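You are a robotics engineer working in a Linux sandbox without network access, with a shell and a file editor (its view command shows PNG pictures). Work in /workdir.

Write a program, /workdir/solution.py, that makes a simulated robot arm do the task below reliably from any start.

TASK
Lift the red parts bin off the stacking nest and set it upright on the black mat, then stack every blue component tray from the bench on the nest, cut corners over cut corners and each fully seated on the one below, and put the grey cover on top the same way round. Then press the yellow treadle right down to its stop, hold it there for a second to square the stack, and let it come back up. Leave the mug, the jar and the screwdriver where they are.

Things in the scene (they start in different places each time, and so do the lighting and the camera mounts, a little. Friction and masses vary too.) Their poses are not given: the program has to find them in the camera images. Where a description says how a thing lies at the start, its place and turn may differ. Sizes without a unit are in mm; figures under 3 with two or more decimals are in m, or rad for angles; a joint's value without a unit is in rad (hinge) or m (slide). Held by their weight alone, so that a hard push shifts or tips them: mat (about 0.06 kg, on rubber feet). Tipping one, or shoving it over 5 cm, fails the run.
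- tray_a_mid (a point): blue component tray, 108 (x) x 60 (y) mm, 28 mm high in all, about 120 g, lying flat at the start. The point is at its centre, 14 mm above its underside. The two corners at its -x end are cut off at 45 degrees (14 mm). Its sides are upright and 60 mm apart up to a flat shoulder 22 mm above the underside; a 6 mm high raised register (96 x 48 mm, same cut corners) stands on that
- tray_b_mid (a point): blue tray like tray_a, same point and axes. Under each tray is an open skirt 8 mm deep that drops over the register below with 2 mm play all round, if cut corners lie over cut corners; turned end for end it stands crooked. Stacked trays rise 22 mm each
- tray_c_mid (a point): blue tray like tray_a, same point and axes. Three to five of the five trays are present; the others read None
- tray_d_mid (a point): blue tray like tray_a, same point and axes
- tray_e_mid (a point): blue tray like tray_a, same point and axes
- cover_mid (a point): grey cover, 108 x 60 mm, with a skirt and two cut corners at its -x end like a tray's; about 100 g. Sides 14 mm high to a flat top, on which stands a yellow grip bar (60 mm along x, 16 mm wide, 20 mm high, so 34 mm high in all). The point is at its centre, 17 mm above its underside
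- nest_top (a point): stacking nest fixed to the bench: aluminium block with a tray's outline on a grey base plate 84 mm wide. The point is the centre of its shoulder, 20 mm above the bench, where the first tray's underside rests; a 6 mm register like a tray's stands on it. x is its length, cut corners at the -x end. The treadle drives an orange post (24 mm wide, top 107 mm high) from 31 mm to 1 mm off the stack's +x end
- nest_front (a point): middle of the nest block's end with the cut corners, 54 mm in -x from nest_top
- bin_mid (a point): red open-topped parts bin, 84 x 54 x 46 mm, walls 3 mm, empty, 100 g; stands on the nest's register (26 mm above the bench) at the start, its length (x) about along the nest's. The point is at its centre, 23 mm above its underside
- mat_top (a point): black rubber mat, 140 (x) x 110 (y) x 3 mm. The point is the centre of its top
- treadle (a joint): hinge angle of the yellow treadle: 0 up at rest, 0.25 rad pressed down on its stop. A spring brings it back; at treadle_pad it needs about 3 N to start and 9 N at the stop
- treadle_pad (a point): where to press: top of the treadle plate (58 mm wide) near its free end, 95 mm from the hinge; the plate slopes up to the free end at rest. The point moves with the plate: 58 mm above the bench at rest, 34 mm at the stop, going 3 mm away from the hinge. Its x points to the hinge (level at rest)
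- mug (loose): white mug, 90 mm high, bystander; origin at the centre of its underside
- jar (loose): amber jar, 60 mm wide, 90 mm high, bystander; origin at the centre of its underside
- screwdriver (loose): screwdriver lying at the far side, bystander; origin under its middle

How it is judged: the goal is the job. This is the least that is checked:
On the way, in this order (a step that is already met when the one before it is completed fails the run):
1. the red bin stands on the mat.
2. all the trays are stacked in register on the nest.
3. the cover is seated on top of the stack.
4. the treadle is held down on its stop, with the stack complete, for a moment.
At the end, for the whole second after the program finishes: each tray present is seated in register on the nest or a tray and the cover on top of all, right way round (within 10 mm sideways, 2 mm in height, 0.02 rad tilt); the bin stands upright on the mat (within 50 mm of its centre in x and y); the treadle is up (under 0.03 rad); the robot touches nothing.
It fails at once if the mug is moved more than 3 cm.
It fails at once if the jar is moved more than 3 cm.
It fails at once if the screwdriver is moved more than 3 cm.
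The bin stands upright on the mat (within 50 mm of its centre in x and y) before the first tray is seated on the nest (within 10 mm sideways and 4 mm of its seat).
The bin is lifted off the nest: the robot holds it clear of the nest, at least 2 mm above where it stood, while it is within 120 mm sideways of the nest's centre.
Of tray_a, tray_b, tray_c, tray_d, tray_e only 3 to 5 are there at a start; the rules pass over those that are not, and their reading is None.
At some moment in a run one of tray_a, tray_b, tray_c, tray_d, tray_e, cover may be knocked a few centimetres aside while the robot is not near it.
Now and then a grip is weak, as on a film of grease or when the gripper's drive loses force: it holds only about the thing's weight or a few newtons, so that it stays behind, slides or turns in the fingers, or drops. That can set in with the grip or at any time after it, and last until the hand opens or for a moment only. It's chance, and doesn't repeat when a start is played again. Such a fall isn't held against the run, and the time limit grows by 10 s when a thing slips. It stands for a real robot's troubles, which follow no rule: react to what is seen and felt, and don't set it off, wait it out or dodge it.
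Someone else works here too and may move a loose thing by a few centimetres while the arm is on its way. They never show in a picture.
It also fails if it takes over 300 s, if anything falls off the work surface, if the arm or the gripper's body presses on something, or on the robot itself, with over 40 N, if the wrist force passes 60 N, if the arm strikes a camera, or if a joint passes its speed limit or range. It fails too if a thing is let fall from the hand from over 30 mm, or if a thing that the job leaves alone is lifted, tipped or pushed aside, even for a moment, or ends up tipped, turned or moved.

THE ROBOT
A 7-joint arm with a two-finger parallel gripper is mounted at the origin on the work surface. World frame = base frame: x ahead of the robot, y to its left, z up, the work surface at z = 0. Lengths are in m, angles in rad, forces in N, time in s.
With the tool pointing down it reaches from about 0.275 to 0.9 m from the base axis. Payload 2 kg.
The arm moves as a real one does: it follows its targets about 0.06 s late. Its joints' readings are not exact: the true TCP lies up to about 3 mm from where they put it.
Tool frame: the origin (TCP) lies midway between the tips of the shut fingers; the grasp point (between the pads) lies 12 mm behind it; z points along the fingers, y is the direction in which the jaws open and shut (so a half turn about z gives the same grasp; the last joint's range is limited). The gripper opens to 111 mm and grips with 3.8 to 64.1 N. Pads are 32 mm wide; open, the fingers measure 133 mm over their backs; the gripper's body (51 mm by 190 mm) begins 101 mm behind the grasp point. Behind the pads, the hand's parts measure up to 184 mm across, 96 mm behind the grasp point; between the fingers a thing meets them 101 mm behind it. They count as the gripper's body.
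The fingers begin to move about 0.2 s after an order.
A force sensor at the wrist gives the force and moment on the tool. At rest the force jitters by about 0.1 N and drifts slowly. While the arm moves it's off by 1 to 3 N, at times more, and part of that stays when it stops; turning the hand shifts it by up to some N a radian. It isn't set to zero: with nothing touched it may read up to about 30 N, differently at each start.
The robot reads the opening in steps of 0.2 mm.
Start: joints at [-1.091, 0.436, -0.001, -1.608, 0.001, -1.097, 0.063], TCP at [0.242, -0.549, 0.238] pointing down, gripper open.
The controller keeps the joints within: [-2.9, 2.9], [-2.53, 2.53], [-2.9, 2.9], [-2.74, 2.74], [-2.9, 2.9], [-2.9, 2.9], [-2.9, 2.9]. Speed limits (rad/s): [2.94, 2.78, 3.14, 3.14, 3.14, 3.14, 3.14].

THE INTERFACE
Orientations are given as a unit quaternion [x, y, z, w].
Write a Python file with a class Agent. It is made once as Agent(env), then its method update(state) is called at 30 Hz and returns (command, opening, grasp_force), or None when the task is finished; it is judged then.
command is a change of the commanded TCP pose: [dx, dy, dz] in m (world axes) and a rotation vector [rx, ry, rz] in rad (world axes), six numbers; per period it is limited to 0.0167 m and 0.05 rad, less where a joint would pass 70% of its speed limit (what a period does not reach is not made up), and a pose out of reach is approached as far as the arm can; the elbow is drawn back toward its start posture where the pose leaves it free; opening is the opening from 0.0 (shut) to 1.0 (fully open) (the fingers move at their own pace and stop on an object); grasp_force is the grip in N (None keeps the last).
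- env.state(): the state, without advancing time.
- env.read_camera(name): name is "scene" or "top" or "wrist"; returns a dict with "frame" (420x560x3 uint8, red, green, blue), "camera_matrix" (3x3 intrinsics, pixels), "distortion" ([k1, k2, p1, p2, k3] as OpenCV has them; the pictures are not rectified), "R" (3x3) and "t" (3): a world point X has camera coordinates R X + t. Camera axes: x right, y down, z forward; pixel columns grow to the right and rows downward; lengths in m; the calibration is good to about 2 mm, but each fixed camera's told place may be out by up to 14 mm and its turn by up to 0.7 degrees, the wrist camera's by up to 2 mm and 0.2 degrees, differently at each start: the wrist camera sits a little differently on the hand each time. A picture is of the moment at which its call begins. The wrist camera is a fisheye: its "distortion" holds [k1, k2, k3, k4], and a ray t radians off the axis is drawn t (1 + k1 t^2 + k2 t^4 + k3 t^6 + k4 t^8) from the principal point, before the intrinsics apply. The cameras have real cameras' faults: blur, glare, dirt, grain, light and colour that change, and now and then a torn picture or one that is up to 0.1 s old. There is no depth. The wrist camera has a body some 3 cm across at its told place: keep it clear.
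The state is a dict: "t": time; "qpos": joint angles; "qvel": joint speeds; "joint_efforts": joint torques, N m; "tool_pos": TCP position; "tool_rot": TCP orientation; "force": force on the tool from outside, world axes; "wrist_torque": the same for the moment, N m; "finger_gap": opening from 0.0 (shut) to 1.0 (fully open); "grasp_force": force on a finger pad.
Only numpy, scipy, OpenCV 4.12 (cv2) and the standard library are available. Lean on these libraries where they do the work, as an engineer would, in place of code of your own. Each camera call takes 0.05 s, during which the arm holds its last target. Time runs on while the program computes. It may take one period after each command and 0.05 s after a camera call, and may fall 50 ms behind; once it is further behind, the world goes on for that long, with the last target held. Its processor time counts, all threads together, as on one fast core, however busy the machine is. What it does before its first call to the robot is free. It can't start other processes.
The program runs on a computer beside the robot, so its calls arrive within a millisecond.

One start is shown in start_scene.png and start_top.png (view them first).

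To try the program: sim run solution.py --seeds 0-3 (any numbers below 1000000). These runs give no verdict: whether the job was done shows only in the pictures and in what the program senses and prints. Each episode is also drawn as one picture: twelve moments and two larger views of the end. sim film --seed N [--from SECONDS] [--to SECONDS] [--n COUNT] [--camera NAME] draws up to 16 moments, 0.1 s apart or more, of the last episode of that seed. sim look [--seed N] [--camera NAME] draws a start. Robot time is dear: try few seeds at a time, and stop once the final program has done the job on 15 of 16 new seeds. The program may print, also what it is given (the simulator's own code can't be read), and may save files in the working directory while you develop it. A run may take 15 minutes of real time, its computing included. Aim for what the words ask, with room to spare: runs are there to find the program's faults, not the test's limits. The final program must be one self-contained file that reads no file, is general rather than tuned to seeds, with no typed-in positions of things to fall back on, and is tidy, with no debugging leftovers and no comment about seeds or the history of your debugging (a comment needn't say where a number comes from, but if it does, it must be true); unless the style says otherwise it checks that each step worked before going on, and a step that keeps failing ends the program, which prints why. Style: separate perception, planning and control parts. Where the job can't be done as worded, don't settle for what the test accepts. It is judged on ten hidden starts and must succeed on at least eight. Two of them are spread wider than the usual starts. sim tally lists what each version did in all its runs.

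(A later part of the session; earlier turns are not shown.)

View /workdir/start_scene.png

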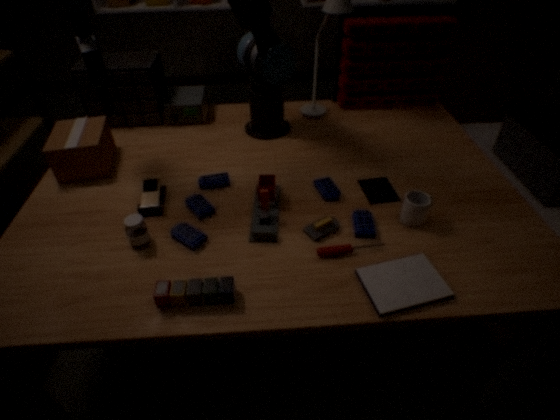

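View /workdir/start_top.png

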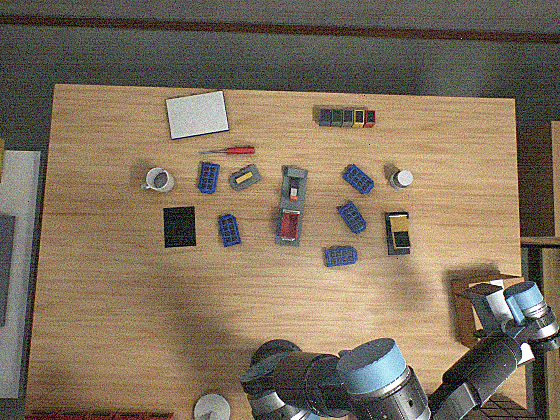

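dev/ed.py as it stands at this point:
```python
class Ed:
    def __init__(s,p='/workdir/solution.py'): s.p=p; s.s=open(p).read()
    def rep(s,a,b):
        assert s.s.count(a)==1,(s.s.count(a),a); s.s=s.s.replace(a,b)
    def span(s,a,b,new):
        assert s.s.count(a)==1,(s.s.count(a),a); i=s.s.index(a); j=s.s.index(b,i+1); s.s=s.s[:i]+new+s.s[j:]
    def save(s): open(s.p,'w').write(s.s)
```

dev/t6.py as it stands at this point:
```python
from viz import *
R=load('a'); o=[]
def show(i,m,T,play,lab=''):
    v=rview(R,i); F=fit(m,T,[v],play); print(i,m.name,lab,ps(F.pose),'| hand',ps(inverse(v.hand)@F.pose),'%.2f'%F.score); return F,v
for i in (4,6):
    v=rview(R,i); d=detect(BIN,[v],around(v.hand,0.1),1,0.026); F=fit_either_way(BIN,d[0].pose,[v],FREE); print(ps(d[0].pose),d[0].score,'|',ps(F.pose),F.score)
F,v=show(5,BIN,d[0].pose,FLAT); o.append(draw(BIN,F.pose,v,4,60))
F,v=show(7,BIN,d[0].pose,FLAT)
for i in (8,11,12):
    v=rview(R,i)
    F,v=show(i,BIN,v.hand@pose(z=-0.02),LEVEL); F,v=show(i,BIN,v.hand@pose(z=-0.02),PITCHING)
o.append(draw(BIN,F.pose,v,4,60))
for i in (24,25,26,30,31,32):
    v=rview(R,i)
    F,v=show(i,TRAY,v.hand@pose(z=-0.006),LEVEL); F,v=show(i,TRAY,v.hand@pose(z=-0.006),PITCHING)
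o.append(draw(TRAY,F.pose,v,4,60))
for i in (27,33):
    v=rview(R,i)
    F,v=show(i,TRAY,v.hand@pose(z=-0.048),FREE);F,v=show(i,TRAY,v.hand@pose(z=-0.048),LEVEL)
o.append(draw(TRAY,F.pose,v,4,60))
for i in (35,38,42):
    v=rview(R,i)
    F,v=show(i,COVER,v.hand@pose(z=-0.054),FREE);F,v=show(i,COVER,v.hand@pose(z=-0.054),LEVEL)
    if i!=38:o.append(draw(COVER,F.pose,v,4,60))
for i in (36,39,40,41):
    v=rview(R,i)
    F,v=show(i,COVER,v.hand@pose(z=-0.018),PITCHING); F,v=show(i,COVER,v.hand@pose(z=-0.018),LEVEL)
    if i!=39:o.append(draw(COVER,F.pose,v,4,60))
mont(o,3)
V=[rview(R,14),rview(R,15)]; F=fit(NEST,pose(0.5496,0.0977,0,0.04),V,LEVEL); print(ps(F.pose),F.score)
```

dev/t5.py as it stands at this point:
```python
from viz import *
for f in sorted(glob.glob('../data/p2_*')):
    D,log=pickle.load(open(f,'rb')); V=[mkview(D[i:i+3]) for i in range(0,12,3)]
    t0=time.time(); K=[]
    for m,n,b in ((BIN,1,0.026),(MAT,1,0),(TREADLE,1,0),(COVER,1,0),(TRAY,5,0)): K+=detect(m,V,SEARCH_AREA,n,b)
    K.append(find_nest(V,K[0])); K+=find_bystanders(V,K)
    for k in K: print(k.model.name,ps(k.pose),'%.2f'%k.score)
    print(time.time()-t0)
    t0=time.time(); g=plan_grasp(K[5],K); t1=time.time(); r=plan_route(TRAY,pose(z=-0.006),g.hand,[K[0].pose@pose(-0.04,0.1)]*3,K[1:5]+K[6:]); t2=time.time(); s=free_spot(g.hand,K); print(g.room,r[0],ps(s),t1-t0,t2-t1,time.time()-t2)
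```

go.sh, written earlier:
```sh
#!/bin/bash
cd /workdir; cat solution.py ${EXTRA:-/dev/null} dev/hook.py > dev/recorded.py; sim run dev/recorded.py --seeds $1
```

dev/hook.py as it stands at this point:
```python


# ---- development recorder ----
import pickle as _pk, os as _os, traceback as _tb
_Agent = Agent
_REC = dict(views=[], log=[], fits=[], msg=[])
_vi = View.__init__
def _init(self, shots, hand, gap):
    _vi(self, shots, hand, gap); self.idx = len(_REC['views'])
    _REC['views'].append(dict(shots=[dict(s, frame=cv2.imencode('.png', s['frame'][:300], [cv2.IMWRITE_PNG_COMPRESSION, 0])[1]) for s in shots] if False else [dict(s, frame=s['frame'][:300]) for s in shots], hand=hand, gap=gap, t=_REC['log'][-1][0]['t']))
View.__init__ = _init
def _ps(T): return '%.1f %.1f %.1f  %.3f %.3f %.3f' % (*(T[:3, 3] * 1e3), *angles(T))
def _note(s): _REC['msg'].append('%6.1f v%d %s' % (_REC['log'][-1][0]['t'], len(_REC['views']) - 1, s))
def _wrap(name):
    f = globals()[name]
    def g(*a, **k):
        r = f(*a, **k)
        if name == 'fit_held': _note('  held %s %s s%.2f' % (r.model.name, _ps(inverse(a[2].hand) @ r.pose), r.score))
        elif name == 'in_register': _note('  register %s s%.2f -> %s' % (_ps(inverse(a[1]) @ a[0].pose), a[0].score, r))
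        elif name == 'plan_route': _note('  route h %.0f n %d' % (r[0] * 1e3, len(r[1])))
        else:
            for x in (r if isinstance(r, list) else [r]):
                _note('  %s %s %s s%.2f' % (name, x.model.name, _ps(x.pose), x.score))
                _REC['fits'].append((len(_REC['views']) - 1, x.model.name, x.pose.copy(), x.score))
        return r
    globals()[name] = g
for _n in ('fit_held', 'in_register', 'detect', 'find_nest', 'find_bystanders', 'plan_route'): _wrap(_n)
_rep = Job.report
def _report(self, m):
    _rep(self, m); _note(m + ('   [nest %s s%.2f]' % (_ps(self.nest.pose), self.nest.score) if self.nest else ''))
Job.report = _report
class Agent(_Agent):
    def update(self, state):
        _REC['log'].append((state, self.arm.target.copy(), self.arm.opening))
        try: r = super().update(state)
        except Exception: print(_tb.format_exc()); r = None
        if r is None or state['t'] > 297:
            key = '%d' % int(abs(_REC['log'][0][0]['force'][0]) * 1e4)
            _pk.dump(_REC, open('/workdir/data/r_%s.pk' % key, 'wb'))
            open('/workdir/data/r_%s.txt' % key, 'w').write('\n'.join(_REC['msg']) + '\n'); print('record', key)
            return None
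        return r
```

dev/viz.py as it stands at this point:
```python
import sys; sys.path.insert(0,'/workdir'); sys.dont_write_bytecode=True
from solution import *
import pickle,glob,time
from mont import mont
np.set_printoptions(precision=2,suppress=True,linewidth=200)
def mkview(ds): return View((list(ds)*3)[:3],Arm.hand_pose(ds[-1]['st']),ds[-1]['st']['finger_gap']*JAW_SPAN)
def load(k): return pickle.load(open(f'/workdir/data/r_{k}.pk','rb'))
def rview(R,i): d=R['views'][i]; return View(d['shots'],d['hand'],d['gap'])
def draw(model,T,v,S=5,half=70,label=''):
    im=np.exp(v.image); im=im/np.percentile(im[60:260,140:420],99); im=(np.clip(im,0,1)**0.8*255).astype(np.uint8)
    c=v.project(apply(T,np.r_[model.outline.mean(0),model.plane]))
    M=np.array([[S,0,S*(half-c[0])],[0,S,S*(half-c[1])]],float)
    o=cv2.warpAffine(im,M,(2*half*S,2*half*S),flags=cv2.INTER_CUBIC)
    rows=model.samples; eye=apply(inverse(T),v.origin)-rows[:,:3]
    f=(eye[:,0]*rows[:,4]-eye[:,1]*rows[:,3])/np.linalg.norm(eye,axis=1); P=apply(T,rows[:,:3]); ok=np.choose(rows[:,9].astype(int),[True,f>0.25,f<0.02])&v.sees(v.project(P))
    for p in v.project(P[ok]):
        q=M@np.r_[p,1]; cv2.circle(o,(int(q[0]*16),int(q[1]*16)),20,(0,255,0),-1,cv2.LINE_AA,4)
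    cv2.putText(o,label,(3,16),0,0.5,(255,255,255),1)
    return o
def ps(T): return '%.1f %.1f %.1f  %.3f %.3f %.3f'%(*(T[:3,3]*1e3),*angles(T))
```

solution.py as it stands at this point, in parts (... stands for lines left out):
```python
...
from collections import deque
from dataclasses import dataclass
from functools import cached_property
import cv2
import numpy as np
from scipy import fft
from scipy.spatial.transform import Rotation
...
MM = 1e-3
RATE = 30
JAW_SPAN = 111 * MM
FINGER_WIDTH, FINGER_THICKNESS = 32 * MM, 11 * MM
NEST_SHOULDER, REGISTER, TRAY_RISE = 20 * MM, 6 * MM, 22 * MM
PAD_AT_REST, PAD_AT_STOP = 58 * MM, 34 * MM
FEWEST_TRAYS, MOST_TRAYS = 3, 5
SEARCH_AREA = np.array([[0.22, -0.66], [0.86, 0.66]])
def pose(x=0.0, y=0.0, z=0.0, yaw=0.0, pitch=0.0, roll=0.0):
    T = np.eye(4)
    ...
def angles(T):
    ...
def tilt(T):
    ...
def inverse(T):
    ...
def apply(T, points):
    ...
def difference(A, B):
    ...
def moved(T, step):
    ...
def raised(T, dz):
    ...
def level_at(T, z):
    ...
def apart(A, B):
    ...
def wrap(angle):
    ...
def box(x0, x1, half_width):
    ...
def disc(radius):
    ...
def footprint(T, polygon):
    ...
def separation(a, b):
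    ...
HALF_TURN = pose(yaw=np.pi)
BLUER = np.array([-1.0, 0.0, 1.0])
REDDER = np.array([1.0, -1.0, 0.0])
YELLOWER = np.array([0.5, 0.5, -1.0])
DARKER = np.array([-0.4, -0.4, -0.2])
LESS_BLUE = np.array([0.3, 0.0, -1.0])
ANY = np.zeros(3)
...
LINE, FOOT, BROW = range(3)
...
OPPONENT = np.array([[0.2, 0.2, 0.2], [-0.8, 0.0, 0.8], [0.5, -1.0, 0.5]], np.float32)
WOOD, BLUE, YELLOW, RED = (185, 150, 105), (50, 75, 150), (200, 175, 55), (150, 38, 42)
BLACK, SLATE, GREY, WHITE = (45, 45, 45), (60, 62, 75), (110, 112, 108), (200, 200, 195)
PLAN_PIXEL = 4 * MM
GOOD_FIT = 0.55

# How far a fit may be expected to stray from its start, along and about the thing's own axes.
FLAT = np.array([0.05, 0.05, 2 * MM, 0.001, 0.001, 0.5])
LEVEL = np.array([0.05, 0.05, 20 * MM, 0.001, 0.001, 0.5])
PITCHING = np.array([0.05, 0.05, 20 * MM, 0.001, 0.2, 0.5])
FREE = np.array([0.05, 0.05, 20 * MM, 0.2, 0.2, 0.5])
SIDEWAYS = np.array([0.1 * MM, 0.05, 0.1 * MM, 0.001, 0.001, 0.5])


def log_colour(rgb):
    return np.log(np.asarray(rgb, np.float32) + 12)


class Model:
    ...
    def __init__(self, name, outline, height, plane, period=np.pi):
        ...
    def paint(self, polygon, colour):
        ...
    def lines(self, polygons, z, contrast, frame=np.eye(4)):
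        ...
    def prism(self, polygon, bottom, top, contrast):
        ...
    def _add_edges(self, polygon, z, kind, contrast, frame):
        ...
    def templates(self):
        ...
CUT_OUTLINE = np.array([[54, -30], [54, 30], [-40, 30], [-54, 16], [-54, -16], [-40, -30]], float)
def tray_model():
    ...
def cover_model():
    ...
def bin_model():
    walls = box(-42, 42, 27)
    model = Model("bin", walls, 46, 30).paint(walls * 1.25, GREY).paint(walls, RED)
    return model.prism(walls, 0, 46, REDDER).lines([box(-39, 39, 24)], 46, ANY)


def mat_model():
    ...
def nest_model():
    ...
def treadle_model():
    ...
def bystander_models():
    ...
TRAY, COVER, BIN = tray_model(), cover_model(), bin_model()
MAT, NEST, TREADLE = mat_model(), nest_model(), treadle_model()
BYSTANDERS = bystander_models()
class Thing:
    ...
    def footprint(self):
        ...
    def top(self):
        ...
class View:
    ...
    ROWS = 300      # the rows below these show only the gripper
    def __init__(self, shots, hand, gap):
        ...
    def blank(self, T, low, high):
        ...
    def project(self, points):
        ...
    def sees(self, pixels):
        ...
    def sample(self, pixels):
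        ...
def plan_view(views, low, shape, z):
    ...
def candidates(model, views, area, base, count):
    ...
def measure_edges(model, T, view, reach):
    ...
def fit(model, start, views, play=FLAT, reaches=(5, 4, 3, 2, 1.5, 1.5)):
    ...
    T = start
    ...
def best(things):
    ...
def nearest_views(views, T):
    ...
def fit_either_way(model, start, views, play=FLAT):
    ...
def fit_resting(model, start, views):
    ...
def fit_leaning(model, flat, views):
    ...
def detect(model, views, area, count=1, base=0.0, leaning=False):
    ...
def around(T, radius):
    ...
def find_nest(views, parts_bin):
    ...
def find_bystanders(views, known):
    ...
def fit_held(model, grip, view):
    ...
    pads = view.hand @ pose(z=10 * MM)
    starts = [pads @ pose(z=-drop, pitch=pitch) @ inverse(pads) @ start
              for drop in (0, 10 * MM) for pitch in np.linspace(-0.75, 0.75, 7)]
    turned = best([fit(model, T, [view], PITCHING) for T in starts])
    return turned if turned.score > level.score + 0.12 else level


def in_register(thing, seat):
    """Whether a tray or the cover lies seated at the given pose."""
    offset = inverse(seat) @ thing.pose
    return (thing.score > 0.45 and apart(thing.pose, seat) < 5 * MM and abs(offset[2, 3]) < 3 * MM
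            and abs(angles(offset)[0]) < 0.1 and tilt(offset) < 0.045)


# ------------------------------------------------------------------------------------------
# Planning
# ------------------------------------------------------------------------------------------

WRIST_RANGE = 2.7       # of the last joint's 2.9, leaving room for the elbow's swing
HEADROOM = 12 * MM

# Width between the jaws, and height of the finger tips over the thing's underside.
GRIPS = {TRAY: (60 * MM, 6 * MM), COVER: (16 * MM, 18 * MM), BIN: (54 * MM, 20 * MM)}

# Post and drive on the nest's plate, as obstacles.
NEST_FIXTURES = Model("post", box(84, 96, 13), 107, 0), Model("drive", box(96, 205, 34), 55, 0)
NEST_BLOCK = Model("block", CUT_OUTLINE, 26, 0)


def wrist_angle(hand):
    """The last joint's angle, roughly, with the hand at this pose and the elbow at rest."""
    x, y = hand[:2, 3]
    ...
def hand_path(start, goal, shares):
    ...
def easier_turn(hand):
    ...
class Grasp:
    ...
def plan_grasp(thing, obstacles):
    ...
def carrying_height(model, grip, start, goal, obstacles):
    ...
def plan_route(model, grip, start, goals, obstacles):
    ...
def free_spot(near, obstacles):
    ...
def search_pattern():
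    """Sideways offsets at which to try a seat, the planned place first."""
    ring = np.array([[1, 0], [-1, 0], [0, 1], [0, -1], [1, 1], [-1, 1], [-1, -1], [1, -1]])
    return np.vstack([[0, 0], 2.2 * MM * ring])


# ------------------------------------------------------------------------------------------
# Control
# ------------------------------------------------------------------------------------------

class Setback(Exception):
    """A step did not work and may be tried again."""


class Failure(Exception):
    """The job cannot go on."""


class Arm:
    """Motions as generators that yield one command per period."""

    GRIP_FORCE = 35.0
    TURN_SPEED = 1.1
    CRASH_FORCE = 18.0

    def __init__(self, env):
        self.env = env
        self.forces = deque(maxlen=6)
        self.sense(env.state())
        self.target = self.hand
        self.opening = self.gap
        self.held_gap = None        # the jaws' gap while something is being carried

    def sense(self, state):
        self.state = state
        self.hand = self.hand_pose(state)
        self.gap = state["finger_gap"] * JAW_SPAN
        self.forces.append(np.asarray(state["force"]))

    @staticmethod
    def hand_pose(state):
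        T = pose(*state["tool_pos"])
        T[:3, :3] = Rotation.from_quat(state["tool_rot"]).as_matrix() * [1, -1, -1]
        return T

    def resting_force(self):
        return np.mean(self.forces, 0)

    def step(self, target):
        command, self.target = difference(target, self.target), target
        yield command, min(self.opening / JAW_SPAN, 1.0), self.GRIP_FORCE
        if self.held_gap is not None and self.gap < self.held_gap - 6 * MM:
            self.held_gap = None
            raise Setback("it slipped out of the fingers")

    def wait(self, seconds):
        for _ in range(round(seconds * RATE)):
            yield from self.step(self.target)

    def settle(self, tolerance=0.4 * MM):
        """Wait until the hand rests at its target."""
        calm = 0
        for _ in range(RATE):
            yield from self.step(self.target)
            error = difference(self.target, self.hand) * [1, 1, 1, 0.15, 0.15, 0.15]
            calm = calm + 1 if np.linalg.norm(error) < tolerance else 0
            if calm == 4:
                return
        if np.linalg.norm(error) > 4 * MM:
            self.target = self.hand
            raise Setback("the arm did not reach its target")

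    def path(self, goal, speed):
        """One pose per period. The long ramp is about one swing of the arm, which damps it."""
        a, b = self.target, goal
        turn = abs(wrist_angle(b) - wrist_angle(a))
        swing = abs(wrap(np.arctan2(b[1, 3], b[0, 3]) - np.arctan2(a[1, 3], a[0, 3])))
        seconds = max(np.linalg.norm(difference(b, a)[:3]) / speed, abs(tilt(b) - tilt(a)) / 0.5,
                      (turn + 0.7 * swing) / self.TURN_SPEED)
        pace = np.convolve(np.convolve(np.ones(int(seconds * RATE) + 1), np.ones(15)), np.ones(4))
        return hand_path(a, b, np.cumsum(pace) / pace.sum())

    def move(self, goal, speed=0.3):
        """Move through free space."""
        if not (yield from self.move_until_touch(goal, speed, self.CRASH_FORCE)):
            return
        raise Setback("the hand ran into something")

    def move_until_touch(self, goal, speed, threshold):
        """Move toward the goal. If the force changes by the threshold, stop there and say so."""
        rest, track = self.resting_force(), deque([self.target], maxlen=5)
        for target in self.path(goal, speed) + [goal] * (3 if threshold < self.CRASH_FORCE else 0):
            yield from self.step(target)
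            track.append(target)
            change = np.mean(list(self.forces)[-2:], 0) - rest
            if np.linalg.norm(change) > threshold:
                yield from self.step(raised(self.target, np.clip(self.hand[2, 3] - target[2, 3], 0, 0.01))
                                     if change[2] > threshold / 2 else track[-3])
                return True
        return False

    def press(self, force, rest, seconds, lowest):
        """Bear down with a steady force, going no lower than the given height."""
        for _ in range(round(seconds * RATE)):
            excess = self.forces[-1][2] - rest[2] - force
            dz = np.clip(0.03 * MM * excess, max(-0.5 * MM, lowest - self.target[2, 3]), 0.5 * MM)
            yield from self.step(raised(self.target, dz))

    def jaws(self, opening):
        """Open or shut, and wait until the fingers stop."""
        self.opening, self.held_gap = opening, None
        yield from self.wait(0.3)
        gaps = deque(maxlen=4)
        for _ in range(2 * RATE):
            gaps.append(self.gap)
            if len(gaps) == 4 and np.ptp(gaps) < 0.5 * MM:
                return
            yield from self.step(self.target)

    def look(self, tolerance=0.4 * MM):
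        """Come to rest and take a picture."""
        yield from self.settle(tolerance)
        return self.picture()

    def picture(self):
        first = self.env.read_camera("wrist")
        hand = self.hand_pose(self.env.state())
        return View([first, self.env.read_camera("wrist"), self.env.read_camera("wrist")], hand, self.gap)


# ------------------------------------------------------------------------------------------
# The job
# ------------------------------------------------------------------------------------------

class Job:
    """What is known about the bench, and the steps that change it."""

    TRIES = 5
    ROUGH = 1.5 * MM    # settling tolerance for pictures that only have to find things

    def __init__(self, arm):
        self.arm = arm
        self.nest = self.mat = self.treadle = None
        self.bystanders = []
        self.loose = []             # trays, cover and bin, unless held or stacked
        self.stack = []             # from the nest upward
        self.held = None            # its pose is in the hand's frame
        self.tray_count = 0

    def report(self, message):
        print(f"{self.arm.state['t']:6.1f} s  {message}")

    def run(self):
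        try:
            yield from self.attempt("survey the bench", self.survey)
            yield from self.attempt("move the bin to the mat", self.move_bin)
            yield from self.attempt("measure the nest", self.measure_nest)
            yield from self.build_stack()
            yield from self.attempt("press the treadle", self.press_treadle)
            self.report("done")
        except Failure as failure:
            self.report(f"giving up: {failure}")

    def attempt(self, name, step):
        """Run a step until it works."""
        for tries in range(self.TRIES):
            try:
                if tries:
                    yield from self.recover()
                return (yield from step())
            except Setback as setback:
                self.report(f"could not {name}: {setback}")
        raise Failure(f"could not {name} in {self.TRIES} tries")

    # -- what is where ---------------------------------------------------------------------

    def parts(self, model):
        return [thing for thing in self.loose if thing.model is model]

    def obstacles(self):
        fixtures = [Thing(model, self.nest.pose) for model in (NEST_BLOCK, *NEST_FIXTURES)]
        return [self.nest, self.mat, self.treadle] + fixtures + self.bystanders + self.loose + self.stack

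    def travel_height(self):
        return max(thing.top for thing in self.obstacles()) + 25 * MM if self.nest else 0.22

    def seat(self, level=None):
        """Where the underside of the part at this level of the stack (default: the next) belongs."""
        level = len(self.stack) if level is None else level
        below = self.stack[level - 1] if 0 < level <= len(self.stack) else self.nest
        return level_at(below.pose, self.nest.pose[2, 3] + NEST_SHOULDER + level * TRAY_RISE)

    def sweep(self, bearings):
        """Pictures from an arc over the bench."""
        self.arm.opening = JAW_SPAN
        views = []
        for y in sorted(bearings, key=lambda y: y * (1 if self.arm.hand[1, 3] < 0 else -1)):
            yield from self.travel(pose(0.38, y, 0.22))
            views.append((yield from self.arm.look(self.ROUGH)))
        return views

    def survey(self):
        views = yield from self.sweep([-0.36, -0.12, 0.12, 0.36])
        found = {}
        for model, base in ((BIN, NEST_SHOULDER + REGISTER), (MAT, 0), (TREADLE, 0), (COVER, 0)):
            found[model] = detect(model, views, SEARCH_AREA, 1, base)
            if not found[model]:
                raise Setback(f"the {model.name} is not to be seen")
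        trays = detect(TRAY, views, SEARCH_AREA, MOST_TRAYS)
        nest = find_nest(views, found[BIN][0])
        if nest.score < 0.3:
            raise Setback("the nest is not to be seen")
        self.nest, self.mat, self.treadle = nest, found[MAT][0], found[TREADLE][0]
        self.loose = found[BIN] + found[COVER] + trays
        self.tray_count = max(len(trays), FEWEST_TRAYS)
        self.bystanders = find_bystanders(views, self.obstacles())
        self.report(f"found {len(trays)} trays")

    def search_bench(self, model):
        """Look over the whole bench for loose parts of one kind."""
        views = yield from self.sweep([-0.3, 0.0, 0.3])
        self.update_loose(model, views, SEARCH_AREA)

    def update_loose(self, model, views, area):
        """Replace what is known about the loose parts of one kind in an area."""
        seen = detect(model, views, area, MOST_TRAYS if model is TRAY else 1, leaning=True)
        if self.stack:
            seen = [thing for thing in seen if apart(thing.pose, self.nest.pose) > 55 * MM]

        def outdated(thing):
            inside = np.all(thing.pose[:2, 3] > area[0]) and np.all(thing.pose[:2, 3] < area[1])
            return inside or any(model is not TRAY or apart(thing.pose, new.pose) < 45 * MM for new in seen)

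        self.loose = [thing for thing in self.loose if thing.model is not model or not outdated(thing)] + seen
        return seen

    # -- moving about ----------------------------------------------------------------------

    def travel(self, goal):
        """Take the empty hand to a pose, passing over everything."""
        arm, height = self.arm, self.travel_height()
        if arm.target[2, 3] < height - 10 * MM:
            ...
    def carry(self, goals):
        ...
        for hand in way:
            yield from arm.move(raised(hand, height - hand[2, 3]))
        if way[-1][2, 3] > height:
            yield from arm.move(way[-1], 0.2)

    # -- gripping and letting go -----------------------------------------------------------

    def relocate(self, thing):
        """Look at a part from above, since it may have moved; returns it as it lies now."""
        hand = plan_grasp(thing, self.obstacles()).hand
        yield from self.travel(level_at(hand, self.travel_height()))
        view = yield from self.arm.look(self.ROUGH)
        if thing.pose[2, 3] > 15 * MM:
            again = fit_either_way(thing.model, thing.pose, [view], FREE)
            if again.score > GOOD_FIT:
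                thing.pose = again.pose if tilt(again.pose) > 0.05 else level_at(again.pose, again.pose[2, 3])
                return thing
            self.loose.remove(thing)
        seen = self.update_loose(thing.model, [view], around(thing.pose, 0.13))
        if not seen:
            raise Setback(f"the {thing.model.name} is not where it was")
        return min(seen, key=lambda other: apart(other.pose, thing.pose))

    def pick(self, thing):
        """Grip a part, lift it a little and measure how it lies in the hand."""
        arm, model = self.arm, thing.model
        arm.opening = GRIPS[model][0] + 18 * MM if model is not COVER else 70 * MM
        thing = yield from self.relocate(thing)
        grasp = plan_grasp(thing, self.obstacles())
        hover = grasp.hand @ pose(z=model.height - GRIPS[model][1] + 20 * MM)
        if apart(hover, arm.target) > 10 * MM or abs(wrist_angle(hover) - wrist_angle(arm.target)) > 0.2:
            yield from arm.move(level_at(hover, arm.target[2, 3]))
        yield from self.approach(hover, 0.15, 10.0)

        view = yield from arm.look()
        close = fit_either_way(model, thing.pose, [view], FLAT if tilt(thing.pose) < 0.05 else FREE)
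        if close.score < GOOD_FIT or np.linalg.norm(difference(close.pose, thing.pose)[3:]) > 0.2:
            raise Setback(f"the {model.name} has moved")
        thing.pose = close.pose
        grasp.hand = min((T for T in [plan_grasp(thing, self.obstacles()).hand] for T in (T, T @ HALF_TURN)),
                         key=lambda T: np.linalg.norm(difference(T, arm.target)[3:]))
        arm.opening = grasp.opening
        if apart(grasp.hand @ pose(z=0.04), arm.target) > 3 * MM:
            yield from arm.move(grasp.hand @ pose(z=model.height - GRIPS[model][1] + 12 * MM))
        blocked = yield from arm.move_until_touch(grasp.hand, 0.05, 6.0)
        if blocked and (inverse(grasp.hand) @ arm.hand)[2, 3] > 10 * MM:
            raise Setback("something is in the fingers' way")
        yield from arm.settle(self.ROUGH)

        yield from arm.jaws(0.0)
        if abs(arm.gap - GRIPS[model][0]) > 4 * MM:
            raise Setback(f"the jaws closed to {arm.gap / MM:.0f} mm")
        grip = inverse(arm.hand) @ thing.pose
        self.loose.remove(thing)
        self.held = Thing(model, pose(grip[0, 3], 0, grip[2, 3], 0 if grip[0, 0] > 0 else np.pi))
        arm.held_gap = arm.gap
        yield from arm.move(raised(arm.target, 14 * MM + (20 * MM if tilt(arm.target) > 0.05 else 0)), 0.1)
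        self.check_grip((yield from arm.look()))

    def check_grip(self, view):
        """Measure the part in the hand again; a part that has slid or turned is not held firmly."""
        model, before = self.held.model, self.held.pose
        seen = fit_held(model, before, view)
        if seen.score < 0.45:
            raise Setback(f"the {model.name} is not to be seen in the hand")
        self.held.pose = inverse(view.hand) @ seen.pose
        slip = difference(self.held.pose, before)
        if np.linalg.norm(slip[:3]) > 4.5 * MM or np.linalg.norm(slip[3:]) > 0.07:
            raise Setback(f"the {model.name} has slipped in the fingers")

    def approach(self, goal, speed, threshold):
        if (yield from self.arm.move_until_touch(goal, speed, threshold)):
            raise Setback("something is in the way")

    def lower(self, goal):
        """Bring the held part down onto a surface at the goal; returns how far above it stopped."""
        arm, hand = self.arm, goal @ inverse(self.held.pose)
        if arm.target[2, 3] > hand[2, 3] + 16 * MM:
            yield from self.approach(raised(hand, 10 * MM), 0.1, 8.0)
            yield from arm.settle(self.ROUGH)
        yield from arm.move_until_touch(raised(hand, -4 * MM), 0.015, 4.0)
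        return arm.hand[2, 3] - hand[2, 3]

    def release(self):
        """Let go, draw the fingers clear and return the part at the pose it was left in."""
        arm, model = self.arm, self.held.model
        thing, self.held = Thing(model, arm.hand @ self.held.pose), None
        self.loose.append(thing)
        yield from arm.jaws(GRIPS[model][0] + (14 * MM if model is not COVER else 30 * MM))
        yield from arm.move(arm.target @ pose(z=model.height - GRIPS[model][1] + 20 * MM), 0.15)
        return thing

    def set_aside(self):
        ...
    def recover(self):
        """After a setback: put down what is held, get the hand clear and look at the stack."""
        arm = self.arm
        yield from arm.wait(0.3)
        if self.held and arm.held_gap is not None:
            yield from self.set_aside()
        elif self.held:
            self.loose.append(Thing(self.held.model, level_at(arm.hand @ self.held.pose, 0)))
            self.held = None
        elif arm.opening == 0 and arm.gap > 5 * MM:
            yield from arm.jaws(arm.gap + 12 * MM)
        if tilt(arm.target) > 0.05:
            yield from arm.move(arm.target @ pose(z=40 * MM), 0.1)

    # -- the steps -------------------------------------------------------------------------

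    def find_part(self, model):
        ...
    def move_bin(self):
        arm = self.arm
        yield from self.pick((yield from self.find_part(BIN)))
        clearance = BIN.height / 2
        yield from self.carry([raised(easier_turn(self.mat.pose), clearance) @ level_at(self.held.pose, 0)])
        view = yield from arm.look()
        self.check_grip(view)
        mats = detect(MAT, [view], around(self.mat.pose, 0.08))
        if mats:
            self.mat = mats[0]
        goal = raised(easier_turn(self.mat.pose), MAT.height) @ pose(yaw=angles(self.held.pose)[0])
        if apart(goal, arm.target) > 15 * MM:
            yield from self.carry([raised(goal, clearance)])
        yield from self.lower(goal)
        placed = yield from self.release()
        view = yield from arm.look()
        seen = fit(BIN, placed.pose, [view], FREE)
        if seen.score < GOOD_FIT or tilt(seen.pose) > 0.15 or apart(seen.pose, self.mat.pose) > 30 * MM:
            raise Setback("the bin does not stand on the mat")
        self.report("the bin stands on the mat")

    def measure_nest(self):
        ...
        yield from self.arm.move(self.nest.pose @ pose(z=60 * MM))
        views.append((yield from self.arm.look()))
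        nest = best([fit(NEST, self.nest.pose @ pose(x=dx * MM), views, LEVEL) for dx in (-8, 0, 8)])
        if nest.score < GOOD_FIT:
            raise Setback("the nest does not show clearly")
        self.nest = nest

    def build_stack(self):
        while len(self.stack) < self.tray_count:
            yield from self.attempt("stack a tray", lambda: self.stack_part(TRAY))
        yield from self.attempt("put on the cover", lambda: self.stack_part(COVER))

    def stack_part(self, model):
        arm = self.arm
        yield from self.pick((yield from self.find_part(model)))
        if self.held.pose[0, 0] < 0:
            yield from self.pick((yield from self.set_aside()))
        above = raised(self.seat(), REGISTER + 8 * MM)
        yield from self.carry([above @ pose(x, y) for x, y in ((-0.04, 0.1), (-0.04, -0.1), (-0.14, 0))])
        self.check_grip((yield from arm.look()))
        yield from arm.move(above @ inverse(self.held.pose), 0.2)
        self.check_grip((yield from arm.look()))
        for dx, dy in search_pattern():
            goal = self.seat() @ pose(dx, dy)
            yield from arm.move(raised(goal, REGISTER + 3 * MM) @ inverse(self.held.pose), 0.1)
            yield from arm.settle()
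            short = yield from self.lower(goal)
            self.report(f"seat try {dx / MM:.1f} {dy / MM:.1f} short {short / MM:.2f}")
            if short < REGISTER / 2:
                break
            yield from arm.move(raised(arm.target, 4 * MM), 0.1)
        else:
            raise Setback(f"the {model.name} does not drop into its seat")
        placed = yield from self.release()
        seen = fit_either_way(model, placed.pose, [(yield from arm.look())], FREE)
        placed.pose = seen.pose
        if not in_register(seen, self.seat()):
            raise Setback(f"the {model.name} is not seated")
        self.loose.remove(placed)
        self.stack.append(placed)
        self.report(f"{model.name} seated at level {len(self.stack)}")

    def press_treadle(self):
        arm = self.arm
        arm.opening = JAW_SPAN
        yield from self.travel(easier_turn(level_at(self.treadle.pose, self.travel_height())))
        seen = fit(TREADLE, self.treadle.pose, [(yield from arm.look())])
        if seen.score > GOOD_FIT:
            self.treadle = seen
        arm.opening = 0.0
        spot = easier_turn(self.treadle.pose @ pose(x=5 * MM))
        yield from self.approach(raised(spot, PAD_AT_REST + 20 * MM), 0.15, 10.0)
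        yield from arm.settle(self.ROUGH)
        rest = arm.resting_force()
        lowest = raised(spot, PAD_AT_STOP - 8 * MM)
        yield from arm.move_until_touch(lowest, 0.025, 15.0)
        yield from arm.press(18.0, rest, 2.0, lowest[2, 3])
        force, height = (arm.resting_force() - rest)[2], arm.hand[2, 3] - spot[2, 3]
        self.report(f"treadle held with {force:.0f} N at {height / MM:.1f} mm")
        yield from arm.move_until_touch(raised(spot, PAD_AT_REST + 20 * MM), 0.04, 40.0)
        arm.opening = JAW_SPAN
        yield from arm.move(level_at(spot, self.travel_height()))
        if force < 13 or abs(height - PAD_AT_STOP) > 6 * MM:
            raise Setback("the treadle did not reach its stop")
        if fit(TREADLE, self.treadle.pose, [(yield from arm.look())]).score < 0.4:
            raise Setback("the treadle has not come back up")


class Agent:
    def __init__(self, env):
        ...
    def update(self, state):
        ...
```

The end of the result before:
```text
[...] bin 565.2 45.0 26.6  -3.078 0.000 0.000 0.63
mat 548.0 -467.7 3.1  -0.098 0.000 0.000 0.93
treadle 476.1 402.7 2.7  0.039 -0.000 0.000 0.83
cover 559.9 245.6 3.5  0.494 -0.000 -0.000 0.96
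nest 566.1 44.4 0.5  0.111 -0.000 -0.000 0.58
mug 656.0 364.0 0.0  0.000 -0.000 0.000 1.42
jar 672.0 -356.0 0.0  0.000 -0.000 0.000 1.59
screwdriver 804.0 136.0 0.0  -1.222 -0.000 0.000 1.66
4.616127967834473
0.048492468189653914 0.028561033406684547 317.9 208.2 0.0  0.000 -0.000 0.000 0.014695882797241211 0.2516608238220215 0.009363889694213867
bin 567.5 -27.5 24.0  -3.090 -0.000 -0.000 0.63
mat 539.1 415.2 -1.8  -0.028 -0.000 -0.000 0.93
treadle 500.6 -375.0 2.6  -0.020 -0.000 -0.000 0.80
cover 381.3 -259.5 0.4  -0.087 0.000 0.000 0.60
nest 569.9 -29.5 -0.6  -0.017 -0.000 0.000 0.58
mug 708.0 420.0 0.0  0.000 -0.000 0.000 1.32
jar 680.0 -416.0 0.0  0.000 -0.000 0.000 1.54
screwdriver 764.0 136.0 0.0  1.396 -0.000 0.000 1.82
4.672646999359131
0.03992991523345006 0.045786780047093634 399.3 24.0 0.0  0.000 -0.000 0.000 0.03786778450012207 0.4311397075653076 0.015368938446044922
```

```bash
cd /workdir/dev; python3 - <<'E'
from ed import Ed
e=Ed()
e.rep("\nSIDEWAYS = np.array([0.1 * MM, 0.05, 0.1 * MM, 0.001, 0.001, 0.5])","")
e.rep(".lines([box(-39, 39, 24)], 46, ANY)",".lines([walls], 46, ANY)")
e.span("def in_register","\n\n\n# ---",'''def in_register(thing, seat):
    """Whether a tray or the cover lies seated at the given pose."""
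    offset = inverse(seat) @ thing.pose
    return (thing.score > 0.45 and apart(thing.pose, seat) < 5 * MM and abs(offset[2, 3]) < 4 * MM
            and abs(angles(offset)[0]) < 0.1 and tilt(offset) < 0.06)''')
e.span("    def relocate(self","    def approach(self",'''    def relocate(self, thing):
        """Look at a part from above, since it may have moved; returns it as it lies now."""
        hand = plan_grasp(thing, self.obstacles()).hand
        yield from self.travel(level_at(hand, self.travel_height()) @ pose(x=-40 * MM))
        view = yield from self.arm.look(self.ROUGH)
        if thing.pose[2, 3] > 15 * MM:
            again = fit_resting(thing.model, thing.pose, [view])
            if again.score > GOOD_FIT:
                thing.pose = again.pose
                return thing, view
            self.loose.remove(thing)
            self.stack_in_doubt = True
        seen = self.update_loose(thing.model, [view], around(thing.pose, 0.13))
        if not seen:
            raise Setback(f"the {thing.model.name} is not where it was")
        return min(seen, key=lambda other: apart(other.pose, thing.pose)), view

    def pick(self, thing):
        """Grip a part, lift it a little and measure how it lies in the hand."""
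        arm, model = self.arm, thing.model
        arm.opening = 0.8 * JAW_SPAN
        thing, far_view = yield from self.relocate(thing)
        grasp = plan_grasp(thing, self.obstacles())
        arm.opening = max(grasp.opening, 60 * MM)
        hover = grasp.hand @ CLEAR_OF[model]
        if apart(hover, arm.target) > 55 * MM or abs(wrist_angle(hover) - wrist_angle(arm.target)) > 0.3:
            yield from arm.move(level_at(hover, arm.target[2, 3]))
        yield from self.approach(hover, 0.15, 10.0)

        view = yield from arm.look()
        play = LEVEL if tilt(thing.pose) < 0.05 else FREE
        close = fit_either_way(model, thing.pose, [view], play)
        change = difference(close.pose, thing.pose)
        turned = abs(np.sin(change[5])) > 0.1 or (abs(change[5]) > 1 and model is not BIN)
        if close.score < GOOD_FIT or np.linalg.norm(change[:3]) > 8 * MM or turned:
            raise Setback(f"the {model.name} has moved")
        if np.linalg.norm(change[:2]) < 2.5 * MM:
            close = fit(model, close.pose, [view, far_view], play, (2, 1.5, 1.5))
        grasp.hand = grasp.hand @ inverse(grasp.hand) @ close.pose @ (
            HALF_TURN if abs(change[5]) > 1 else np.eye(4)) @ inverse(thing.pose) @ grasp.hand
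        thing.pose = close.pose
        arm.opening = grasp.opening
        if np.linalg.norm(change[:2]) > 2.5 * MM or grasp.opening < GRIPS[model][0] + 12 * MM:
            yield from arm.move(grasp.hand @ CLEAR_OF[model] @ pose(z=-10 * MM))
            yield from arm.settle()
        blocked = yield from arm.move_until_touch(grasp.hand, 0.05, 6.0)
        if blocked and (inverse(grasp.hand) @ arm.hand)[2, 3] > 10 * MM:
            raise Setback("something is in the fingers' way")
        yield from arm.settle(self.ROUGH / 2)

        yield from arm.jaws(0.0)
        if abs(arm.gap - GRIPS[model][0]) > 4 * MM:
            raise Setback(f"the jaws closed to {arm.gap / MM:.0f} mm")
        grip = inverse(arm.hand) @ thing.pose
        self.loose.remove(thing)
        self.held = Thing(model, pose(grip[0, 3], 0, grip[2, 3], 0 if grip[0, 0] > 0 else np.pi))
        self.report(f"grip {grip[0, 3] / MM:.1f} {grip[1, 3] / MM:.1f} {grip[2, 3] / MM:.1f}")
        arm.held_gap = arm.gap
        yield from arm.move(raised(arm.target, 14 * MM + (20 * MM if tilt(arm.target) > 0.05 else 0)), 0.1)
        self.check_grip((yield from arm.look(self.ROUGH)))

    def check_grip(self, view):
        """Measure the part in the hand again; a part that has slid or turned is not held firmly."""
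        model, before = self.held.model, self.held.pose
        seen = fit_held(model, before, view)
        if seen.score < 0.4:
            raise Setback(f"the {model.name} is not to be seen in the hand")
        self.held.pose = inverse(view.hand) @ seen.pose
        slip = difference(self.held.pose, before)
        if np.linalg.norm(slip[:3]) > (9 if model is BIN else 5) * MM or np.linalg.norm(slip[3:]) > 0.07:
            raise Setback(f"the {model.name} has slipped in the fingers")

''')
e.span("    def lower(self","    def release",'''    def lower(self, goal):
        """Bring the held part down onto a surface at the goal; returns how far above it stopped."""
        arm, hand = self.arm, goal @ inverse(self.held.pose)
        touched = False
        if arm.target[2, 3] > hand[2, 3] + 16 * MM:
            touched = yield from arm.move_until_touch(raised(hand, 10 * MM), 0.08, 8.0)
            yield from arm.settle(self.ROUGH)
        if not touched:
            yield from arm.move_until_touch(raised(hand, -5 * MM), 0.015, 4.0)
        return arm.hand[2, 3] - hand[2, 3]

''')
e.rep("yield from arm.move(arm.target @ pose(z=model.height - GRIPS[model][1] + 20 * MM), 0.15)","yield from arm.move(arm.target @ CLEAR_OF[model], 0.15)")
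e.rep("BIN: (54 * MM, 20 * MM)}\n","BIN: (54 * MM, 20 * MM)}\n# From a grip straight back until the finger tips are well clear of the thing.\nCLEAR_OF = {model: pose(z=model.height - height + 20 * MM) for model, (_, height) in GRIPS.items()}\n")
e.rep("        self.tray_count = 0\n","        self.tray_count = 0\n        self.stack_in_doubt = False\n")
e.rep('''            self.loose.append(Thing(self.held.model, level_at(arm.hand @ self.held.pose, 0)))
            self.held = None
''','''            self.loose.append(Thing(self.held.model, level_at(arm.hand @ self.held.pose, 0)))
            self.stack_in_doubt |= apart(arm.hand, self.nest.pose) < 0.11
            self.held = None
''')
e.rep('''            yield from arm.move(arm.target @ pose(z=40 * MM), 0.1)
''','''            yield from arm.move(arm.target @ pose(z=40 * MM), 0.1)
        if self.stack_in_doubt:
            yield from self.inspect_stack()
''')
e.rep('''    # -- moving about''','''    def look_down_on_stack(self):
        """A picture with the camera, not the fingers, straight above the stack."""
        self.arm.opening = JAW_SPAN
        yield from self.travel(level_at(self.nest.pose, self.travel_height()) @ pose(-70 * MM, -15 * MM))
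        return (yield from self.arm.look())

    def inspect_stack(self):
        """Find how much of the stack still stands, and any part that lies unseated on it."""
        view = yield from self.look_down_on_stack()
        area = around(self.nest.pose, 60 * MM)
        seen = [fit_resting(model, thing.pose, [view]) for model in (TRAY, COVER, BIN)
                for level in range(len(self.stack) + 1)
                for thing in detect(model, [view], area, 1, self.seat(level)[2, 3] + 3 * MM, leaning=True)]
        self.stack_in_doubt = False
        if not seen:
            if fit(NEST, self.nest.pose, [view]).score > 0.7:
                self.stack.clear()
            return
        top = best(seen)
        level = int(np.clip((top.pose[2, 3] - self.seat(0)[2, 3]) / TRAY_RISE + 0.3, 0, len(self.stack)))
        if level < len(self.stack) and in_register(top, self.stack[level].pose):
            del self.stack[level + 1:]
        else:
            del self.stack[level:]
            self.loose = [thing for thing in self.loose
                          if thing.model is not top.model or apart(thing.pose, top.pose) > 60 * MM] + [top]

    # -- moving about''')
e.span("    def build_stack","    def press_treadle",'''    def build_stack(self):
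        """Stack all the trays and the cover, including any found knocked off on the way."""
        while not self.stack or self.stack[-1].model is not COVER:
            yield from self.attempt("stack the next part", self.stack_next)

    def stack_next(self):
        arm = self.arm
        if len(self.stack) >= self.tray_count and not self.bench_checked:
            yield from self.search_bench(TRAY)
            self.tray_count = min(len(self.stack) + len(self.parts(TRAY)), MOST_TRAYS)
            self.bench_checked = True
        model = TRAY if len(self.stack) < self.tray_count else COVER
        yield from self.pick((yield from self.find_part(model)))
        if self.held.pose[0, 0] < 0:
            yield from self.pick((yield from self.set_aside()))

        above = raised(self.seat(), REGISTER + 8 * MM)
        yield from self.carry([above @ pose(x, y) for x, y in ((-0.05, 0.1), (-0.05, -0.1), (-0.14, 0))])
        view = yield from arm.look(self.ROUGH)
        self.check_grip(view)
        if self.stack and not in_register(fit(TRAY, self.stack[-1].pose, [view]), self.stack[-1].pose):
            self.stack_in_doubt = True
            raise Setback("the top of the stack is not as it was left")
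        yield from arm.move(above @ inverse(self.held.pose), 0.2)
        yield from self.seat_held()

        placed = yield from self.release()
        view = yield from (arm.look() if model is TRAY else self.look_down_on_stack())
        seen = fit_resting(model, placed.pose, [view])
        if not in_register(seen, self.seat()):
            raise Setback(f"the {model.name} is not seated")
        self.loose.remove(placed)
        self.stack.append(seen)
        self.report(f"{model.name} seated at level {len(self.stack)}")

    def seat_held(self):
        """Lower the held part over the register below, trying places nearby if it lands on top."""
        arm, name = self.arm, self.held.model.name
        for dx, dy in search_pattern():
            goal = self.seat() @ pose(dx, dy)
            if dx or dy:
                yield from arm.move(raised(arm.target, 4 * MM), 0.1)
                yield from arm.move(level_at(goal @ inverse(self.held.pose), arm.target[2, 3]), 0.1)
            yield from arm.settle()
            height = yield from self.lower(goal)
            self.report(f"seat try {dx / MM:.1f} {dy / MM:.1f} short {height / MM:.2f}")
            if height < -3.5 * MM:
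                yield from self.release()
                raise Setback(f"the {name} gave way in the fingers")
            if height < REGISTER / 2:
                return
        yield from arm.move(raised(arm.target, 10 * MM), 0.1)
        self.stack_in_doubt = True
        raise Setback(f"the {name} does not drop into its seat")

''')
e.rep("        self.stack_in_doubt = False\n\n    def report","        self.bench_checked = False  # whether the bench was searched again for trays\n        self.stack_in_doubt = False\n\n    def report")
e.rep("seen = fit(BIN, placed.pose, [view], FREE)","seen = fit_resting(BIN, placed.pose, [view])")
e.rep("tilt(seen.pose) > 0.15","tilt(seen.pose) > 0.25")
e.save()
e=Ed('hook.py')
e.rep("""            _pk.dump(_REC, open('/workdir/data/r_%s.pk' % key, 'wb'))
""","""            vs = _REC.pop('views'); _REC['n'] = len(vs)
            for i in range(0, len(vs), 30): _pk.dump(vs[i:i + 30], open('/workdir/data/v_%s_%d.pk' % (key, i), 'wb'))
            _pk.dump(_REC, open('/workdir/data/r_%s.pk' % key, 'wb'))
""")
e.save()
e=Ed('viz.py')
e.rep("def load(k): return pickle.load(open(f'/workdir/data/r_{k}.pk','rb'))","""def load(k):
    R=pickle.load(open(f'/workdir/data/r_{k}.pk','rb'))
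    if 'n' in R: R['views']=sum([pickle.load(open(f'/workdir/data/v_{k}_{i}.pk','rb')) for i in range(0,R['n'],30)],[])
    return R""")
e.save()
E
python3 t6.py | grep -v -e tray -e cover; python3 t5.py | grep bin; df -h /workdir | tail -1
```

```text
551.8 97.5 24.2  3.112 0.000 -0.000 0.7847923753228994 | 551.6 98.0 23.7  3.111 -0.001 -0.014 0.7842567818371384
551.2 97.2 22.3  3.108 0.000 -0.000 0.8001688365735757 | 548.7 108.1 30.9  -0.067 0.209 0.252 0.7631030963299352
5 bin  550.9 98.0 23.3  3.104 0.000 0.000 | hand -3.9 0.5 -67.3  3.127 -0.112 -0.000 0.77
7 bin  551.2 97.9 22.8  3.116 0.000 0.000 | hand -4.3 0.5 -67.9  -3.139 -0.113 -0.004 0.80
8 bin  556.8 96.9 56.0  -0.001 -0.115 -0.026 | hand 0.8 -0.1 -24.6  0.022 0.000 -0.000 0.94
8 bin  552.1 97.7 58.6  -0.022 -0.020 -0.023 | hand -3.6 0.5 -21.4  0.003 0.096 0.000 0.90
11 bin  392.8 76.4 13.6  -0.613 -0.000 0.000 | hand 6.2 2.1 -17.9  -0.036 -0.000 0.000 0.82
11 bin  398.3 71.8 10.0  -0.587 -0.140 0.001 | hand 13.3 1.3 -21.5  -0.009 -0.140 0.001 0.90
12 bin  524.3 -490.6 25.9  0.027 0.000 0.000 | hand 3.7 1.5 -14.9  -0.004 0.000 -0.000 0.90
12 bin  523.7 -490.5 26.3  0.025 0.012 0.000 | hand 3.2 1.6 -14.5  -0.006 0.012 -0.000 0.91
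549.5 97.8 0.4  0.042 -0.000 -0.000 0.8860841102662774
bin 533.3 -58.4 24.8  0.092 0.000 0.000 0.74
bin 544.9 72.1 25.2  -2.986 0.000 -0.000 0.72
bin 565.1 44.9 25.5  0.056 0.000 0.000 0.87
bin 568.7 -27.4 22.5  -3.091 -0.000 -0.000 0.76
/dev/vda        252G  2.6G   79G   4% /
```

```bash
cd /workdir/dev; python3 - <<'E'
from ed import Ed
e=Ed()
e.rep('''        grasp.hand = grasp.hand @ inverse(grasp.hand) @ close.pose @ (
            HALF_TURN if abs(change[5]) > 1 else np.eye(4)) @ inverse(thing.pose) @ grasp.hand
''','''        if abs(change[5]) > 1:
            close.pose = close.pose @ HALF_TURN
        grasp.hand = close.pose @ inverse(thing.pose) @ grasp.hand
''')
e.save()
E
cd ..; time dev/go.sh 2,9,11,18
```

```text
seed 2: ran (170.62 s, 1.82 s of it while the program computed)
  peaks (forces smoothed over 0.04 s; joint_speed as a share of its limit): {'wrist_N': 36.73, 'joint_speed': 0.33}; upsets: ['mat was moved 19 mm at 16.5 s', 'cover knocked at 67.7 s']
  printed:
       6.9 s  found 5 trays
      14.1 s  grip 0.3 0.3 -20.0
      22.3 s  the bin stands on the mat
      34.1 s  grip 0.3 0.1 -5.7
      40.2 s  seat try 0.0 0.0 short 2.04
      41.9 s  tray seated at level 1
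      48.5 s  grip 0.2 0.1 -5.8
      62.2 s  grip 0.1 0.0 -6.0
      69.7 s  seat try 0.0 0.0 short 1.77
      71.8 s  tray seated at level 2
      78.9 s  grip -0.0 0.1 -6.0
      86.3 s  seat try 0.0 0.0 short 1.56
      88.4 s  tray seated at level 3
      95.3 s  grip -0.1 -0.0 -6.0
     102.2 s  seat try 0.0 0.0 short 1.17
     104.1 s  tray seated at level 4
     110.9 s  grip 0.1 0.3 -5.7
     118.8 s  seat try 0.0 0.0 short 1.61
     120.5 s  tray seated at level 5
     133.0 s  grip 0.3 0.1 -17.6
     146.5 s  grip 0.2 0.1 -18.0
     154.6 s  seat try 0.0 0.0 short 1.58
     157.6 s  cover seated at level 6
     166.1 s  treadle held with 17 N at 32.6 mm
     169.1 s  done
    record 3985
seed 9: ran (148.89 s, 1.79 s of it while the program computed)
  peaks (forces smoothed over 0.04 s; joint_speed as a share of its limit): {'wrist_N': 35.62, 'joint_speed': 0.29}; upsets: ['mat was moved 22 mm at 16.2 s', 'cover knocked at 44.4 s']
  printed:
       6.9 s  found 5 trays
      14.2 s  grip 0.3 0.0 -19.9
      22.2 s  the bin stands on the mat
      35.5 s  grip 0.0 0.3 -5.7
      42.1 s  seat try 0.0 0.0 short 0.87
      43.8 s  tray seated at level 1
      52.0 s  grip 0.1 -0.0 -6.0
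      59.6 s  seat try 0.0 0.0 short 1.41
      61.7 s  tray seated at level 2
      68.2 s  grip 0.1 -0.0 -5.9
      74.9 s  seat try 0.0 0.0 short 0.91
      76.8 s  tray seated at level 3
      84.1 s  grip 0.1 -0.0 -6.0
      91.2 s  seat try 0.0 0.0 short 1.26
      93.1 s  tray seated at level 4
     101.0 s  grip 0.2 0.0 -6.0
     109.6 s  seat try 0.0 0.0 short -1.16
     111.3 s  tray seated at level 5
     125.1 s  grip 0.1 -0.0 -18.0
     132.2 s  seat try 0.0 0.0 short 0.57
     135.4 s  cover seated at level 6
     144.3 s  treadle held with 18 N at 31.4 mm
     147.3 s  done
    record 54251
seed 11: ran (178.64 s, 2.24 s of it while the program computed)
  peaks (forces smoothed over 0.04 s; joint_speed as a share of its limit): {'wrist_N': 31.88, 'joint_speed': 0.33}; upsets: ['tray_e knocked at 25.6 s']
  printed:
       6.9 s  found 5 trays
      14.0 s  grip 0.2 0.0 -20.1
      22.0 s  the bin stands on the mat
      33.5 s  grip 0.2 -0.0 -6.0
      46.8 s  grip 0.1 0.1 -6.0
      54.7 s  seat try 0.0 0.0 short 2.56
      56.7 s  tray seated at level 1
      64.0 s  grip 0.1 0.2 -5.8
      70.5 s  seat try 0.0 0.0 short 2.58
      72.2 s  tray seated at level 2
      78.5 s  grip 0.4 0.1 -5.5
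      85.5 s  seat try 0.0 0.0 short -5.02
      86.9 s  could not stack the next part: the tray gave way in the fingers
      92.2 s  grip 0.1 -0.2 -6.0
      97.5 s  seat try 0.0 0.0 short 1.83
      99.4 s  tray seated at level 3
     106.0 s  grip -0.0 0.0 -6.0
     112.6 s  seat try 0.0 0.0 short 2.09
     114.5 s  tray seated at level 4
     120.1 s  grip 0.3 0.1 -6.1
     133.6 s  grip 0.1 0.1 -6.0
     142.0 s  seat try 0.0 0.0 short 2.50
     144.0 s  tray seated at level 5
     156.5 s  grip 0.3 -0.0 -17.7
     163.0 s  seat try 0.0 0.0 short 0.04
     165.7 s  cover seated at level 6
     174.1 s  treadle held with 19 N at 33.6 mm
     177.0 s  done
    record 81027
seed 18: ran (130.47 s, 1.93 s of it while the program computed)
  peaks (forces smoothed over 0.04 s; joint_speed as a share of its limit): {'wrist_N': 35.64, 'joint_speed': 0.32}; upsets: ['tray_d knocked at 8.6 s', 'mat was moved 35 mm at 16.2 s']
  printed:
       6.9 s  found 4 trays
      13.9 s  grip 0.4 0.1 -19.9
      23.2 s  the bin stands on the mat
      36.5 s  grip 0.0 -0.0 -6.0
      43.7 s  seat try 0.0 0.0 short 1.57
      45.9 s  tray seated at level 1
      54.7 s  grip -0.1 0.0 -6.0
      62.6 s  seat try 0.0 0.0 short 0.82
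      64.3 s  tray seated at level 2
      71.3 s  grip 0.3 -0.2 -5.9
      77.4 s  seat try 0.0 0.0 short 0.76
      79.4 s  tray seated at level 3
      86.1 s  grip 0.4 -0.0 -5.5
      92.8 s  seat try 0.0 0.0 short 1.21
      94.5 s  tray seated at level 4
     107.4 s  grip 0.3 -0.0 -17.9
     113.8 s  seat try 0.0 0.0 short 2.05
     117.0 s  cover seated at level 5
     125.8 s  treadle held with 17 N at 31.4 mm
     128.8 s  done
    record 57838
seed 2 drawn, picture: /workdir/pics/film_12_2.png
seed 9 drawn, picture: /workdir/pics/film_12_9.png
seed 11 drawn, picture: /workdir/pics/film_12_11.png
seed 18 drawn, picture: /workdir/pics/film_12_18.png
4 run

real	9m23.232s
user	0m0.074s
sys	0m0.023s
```

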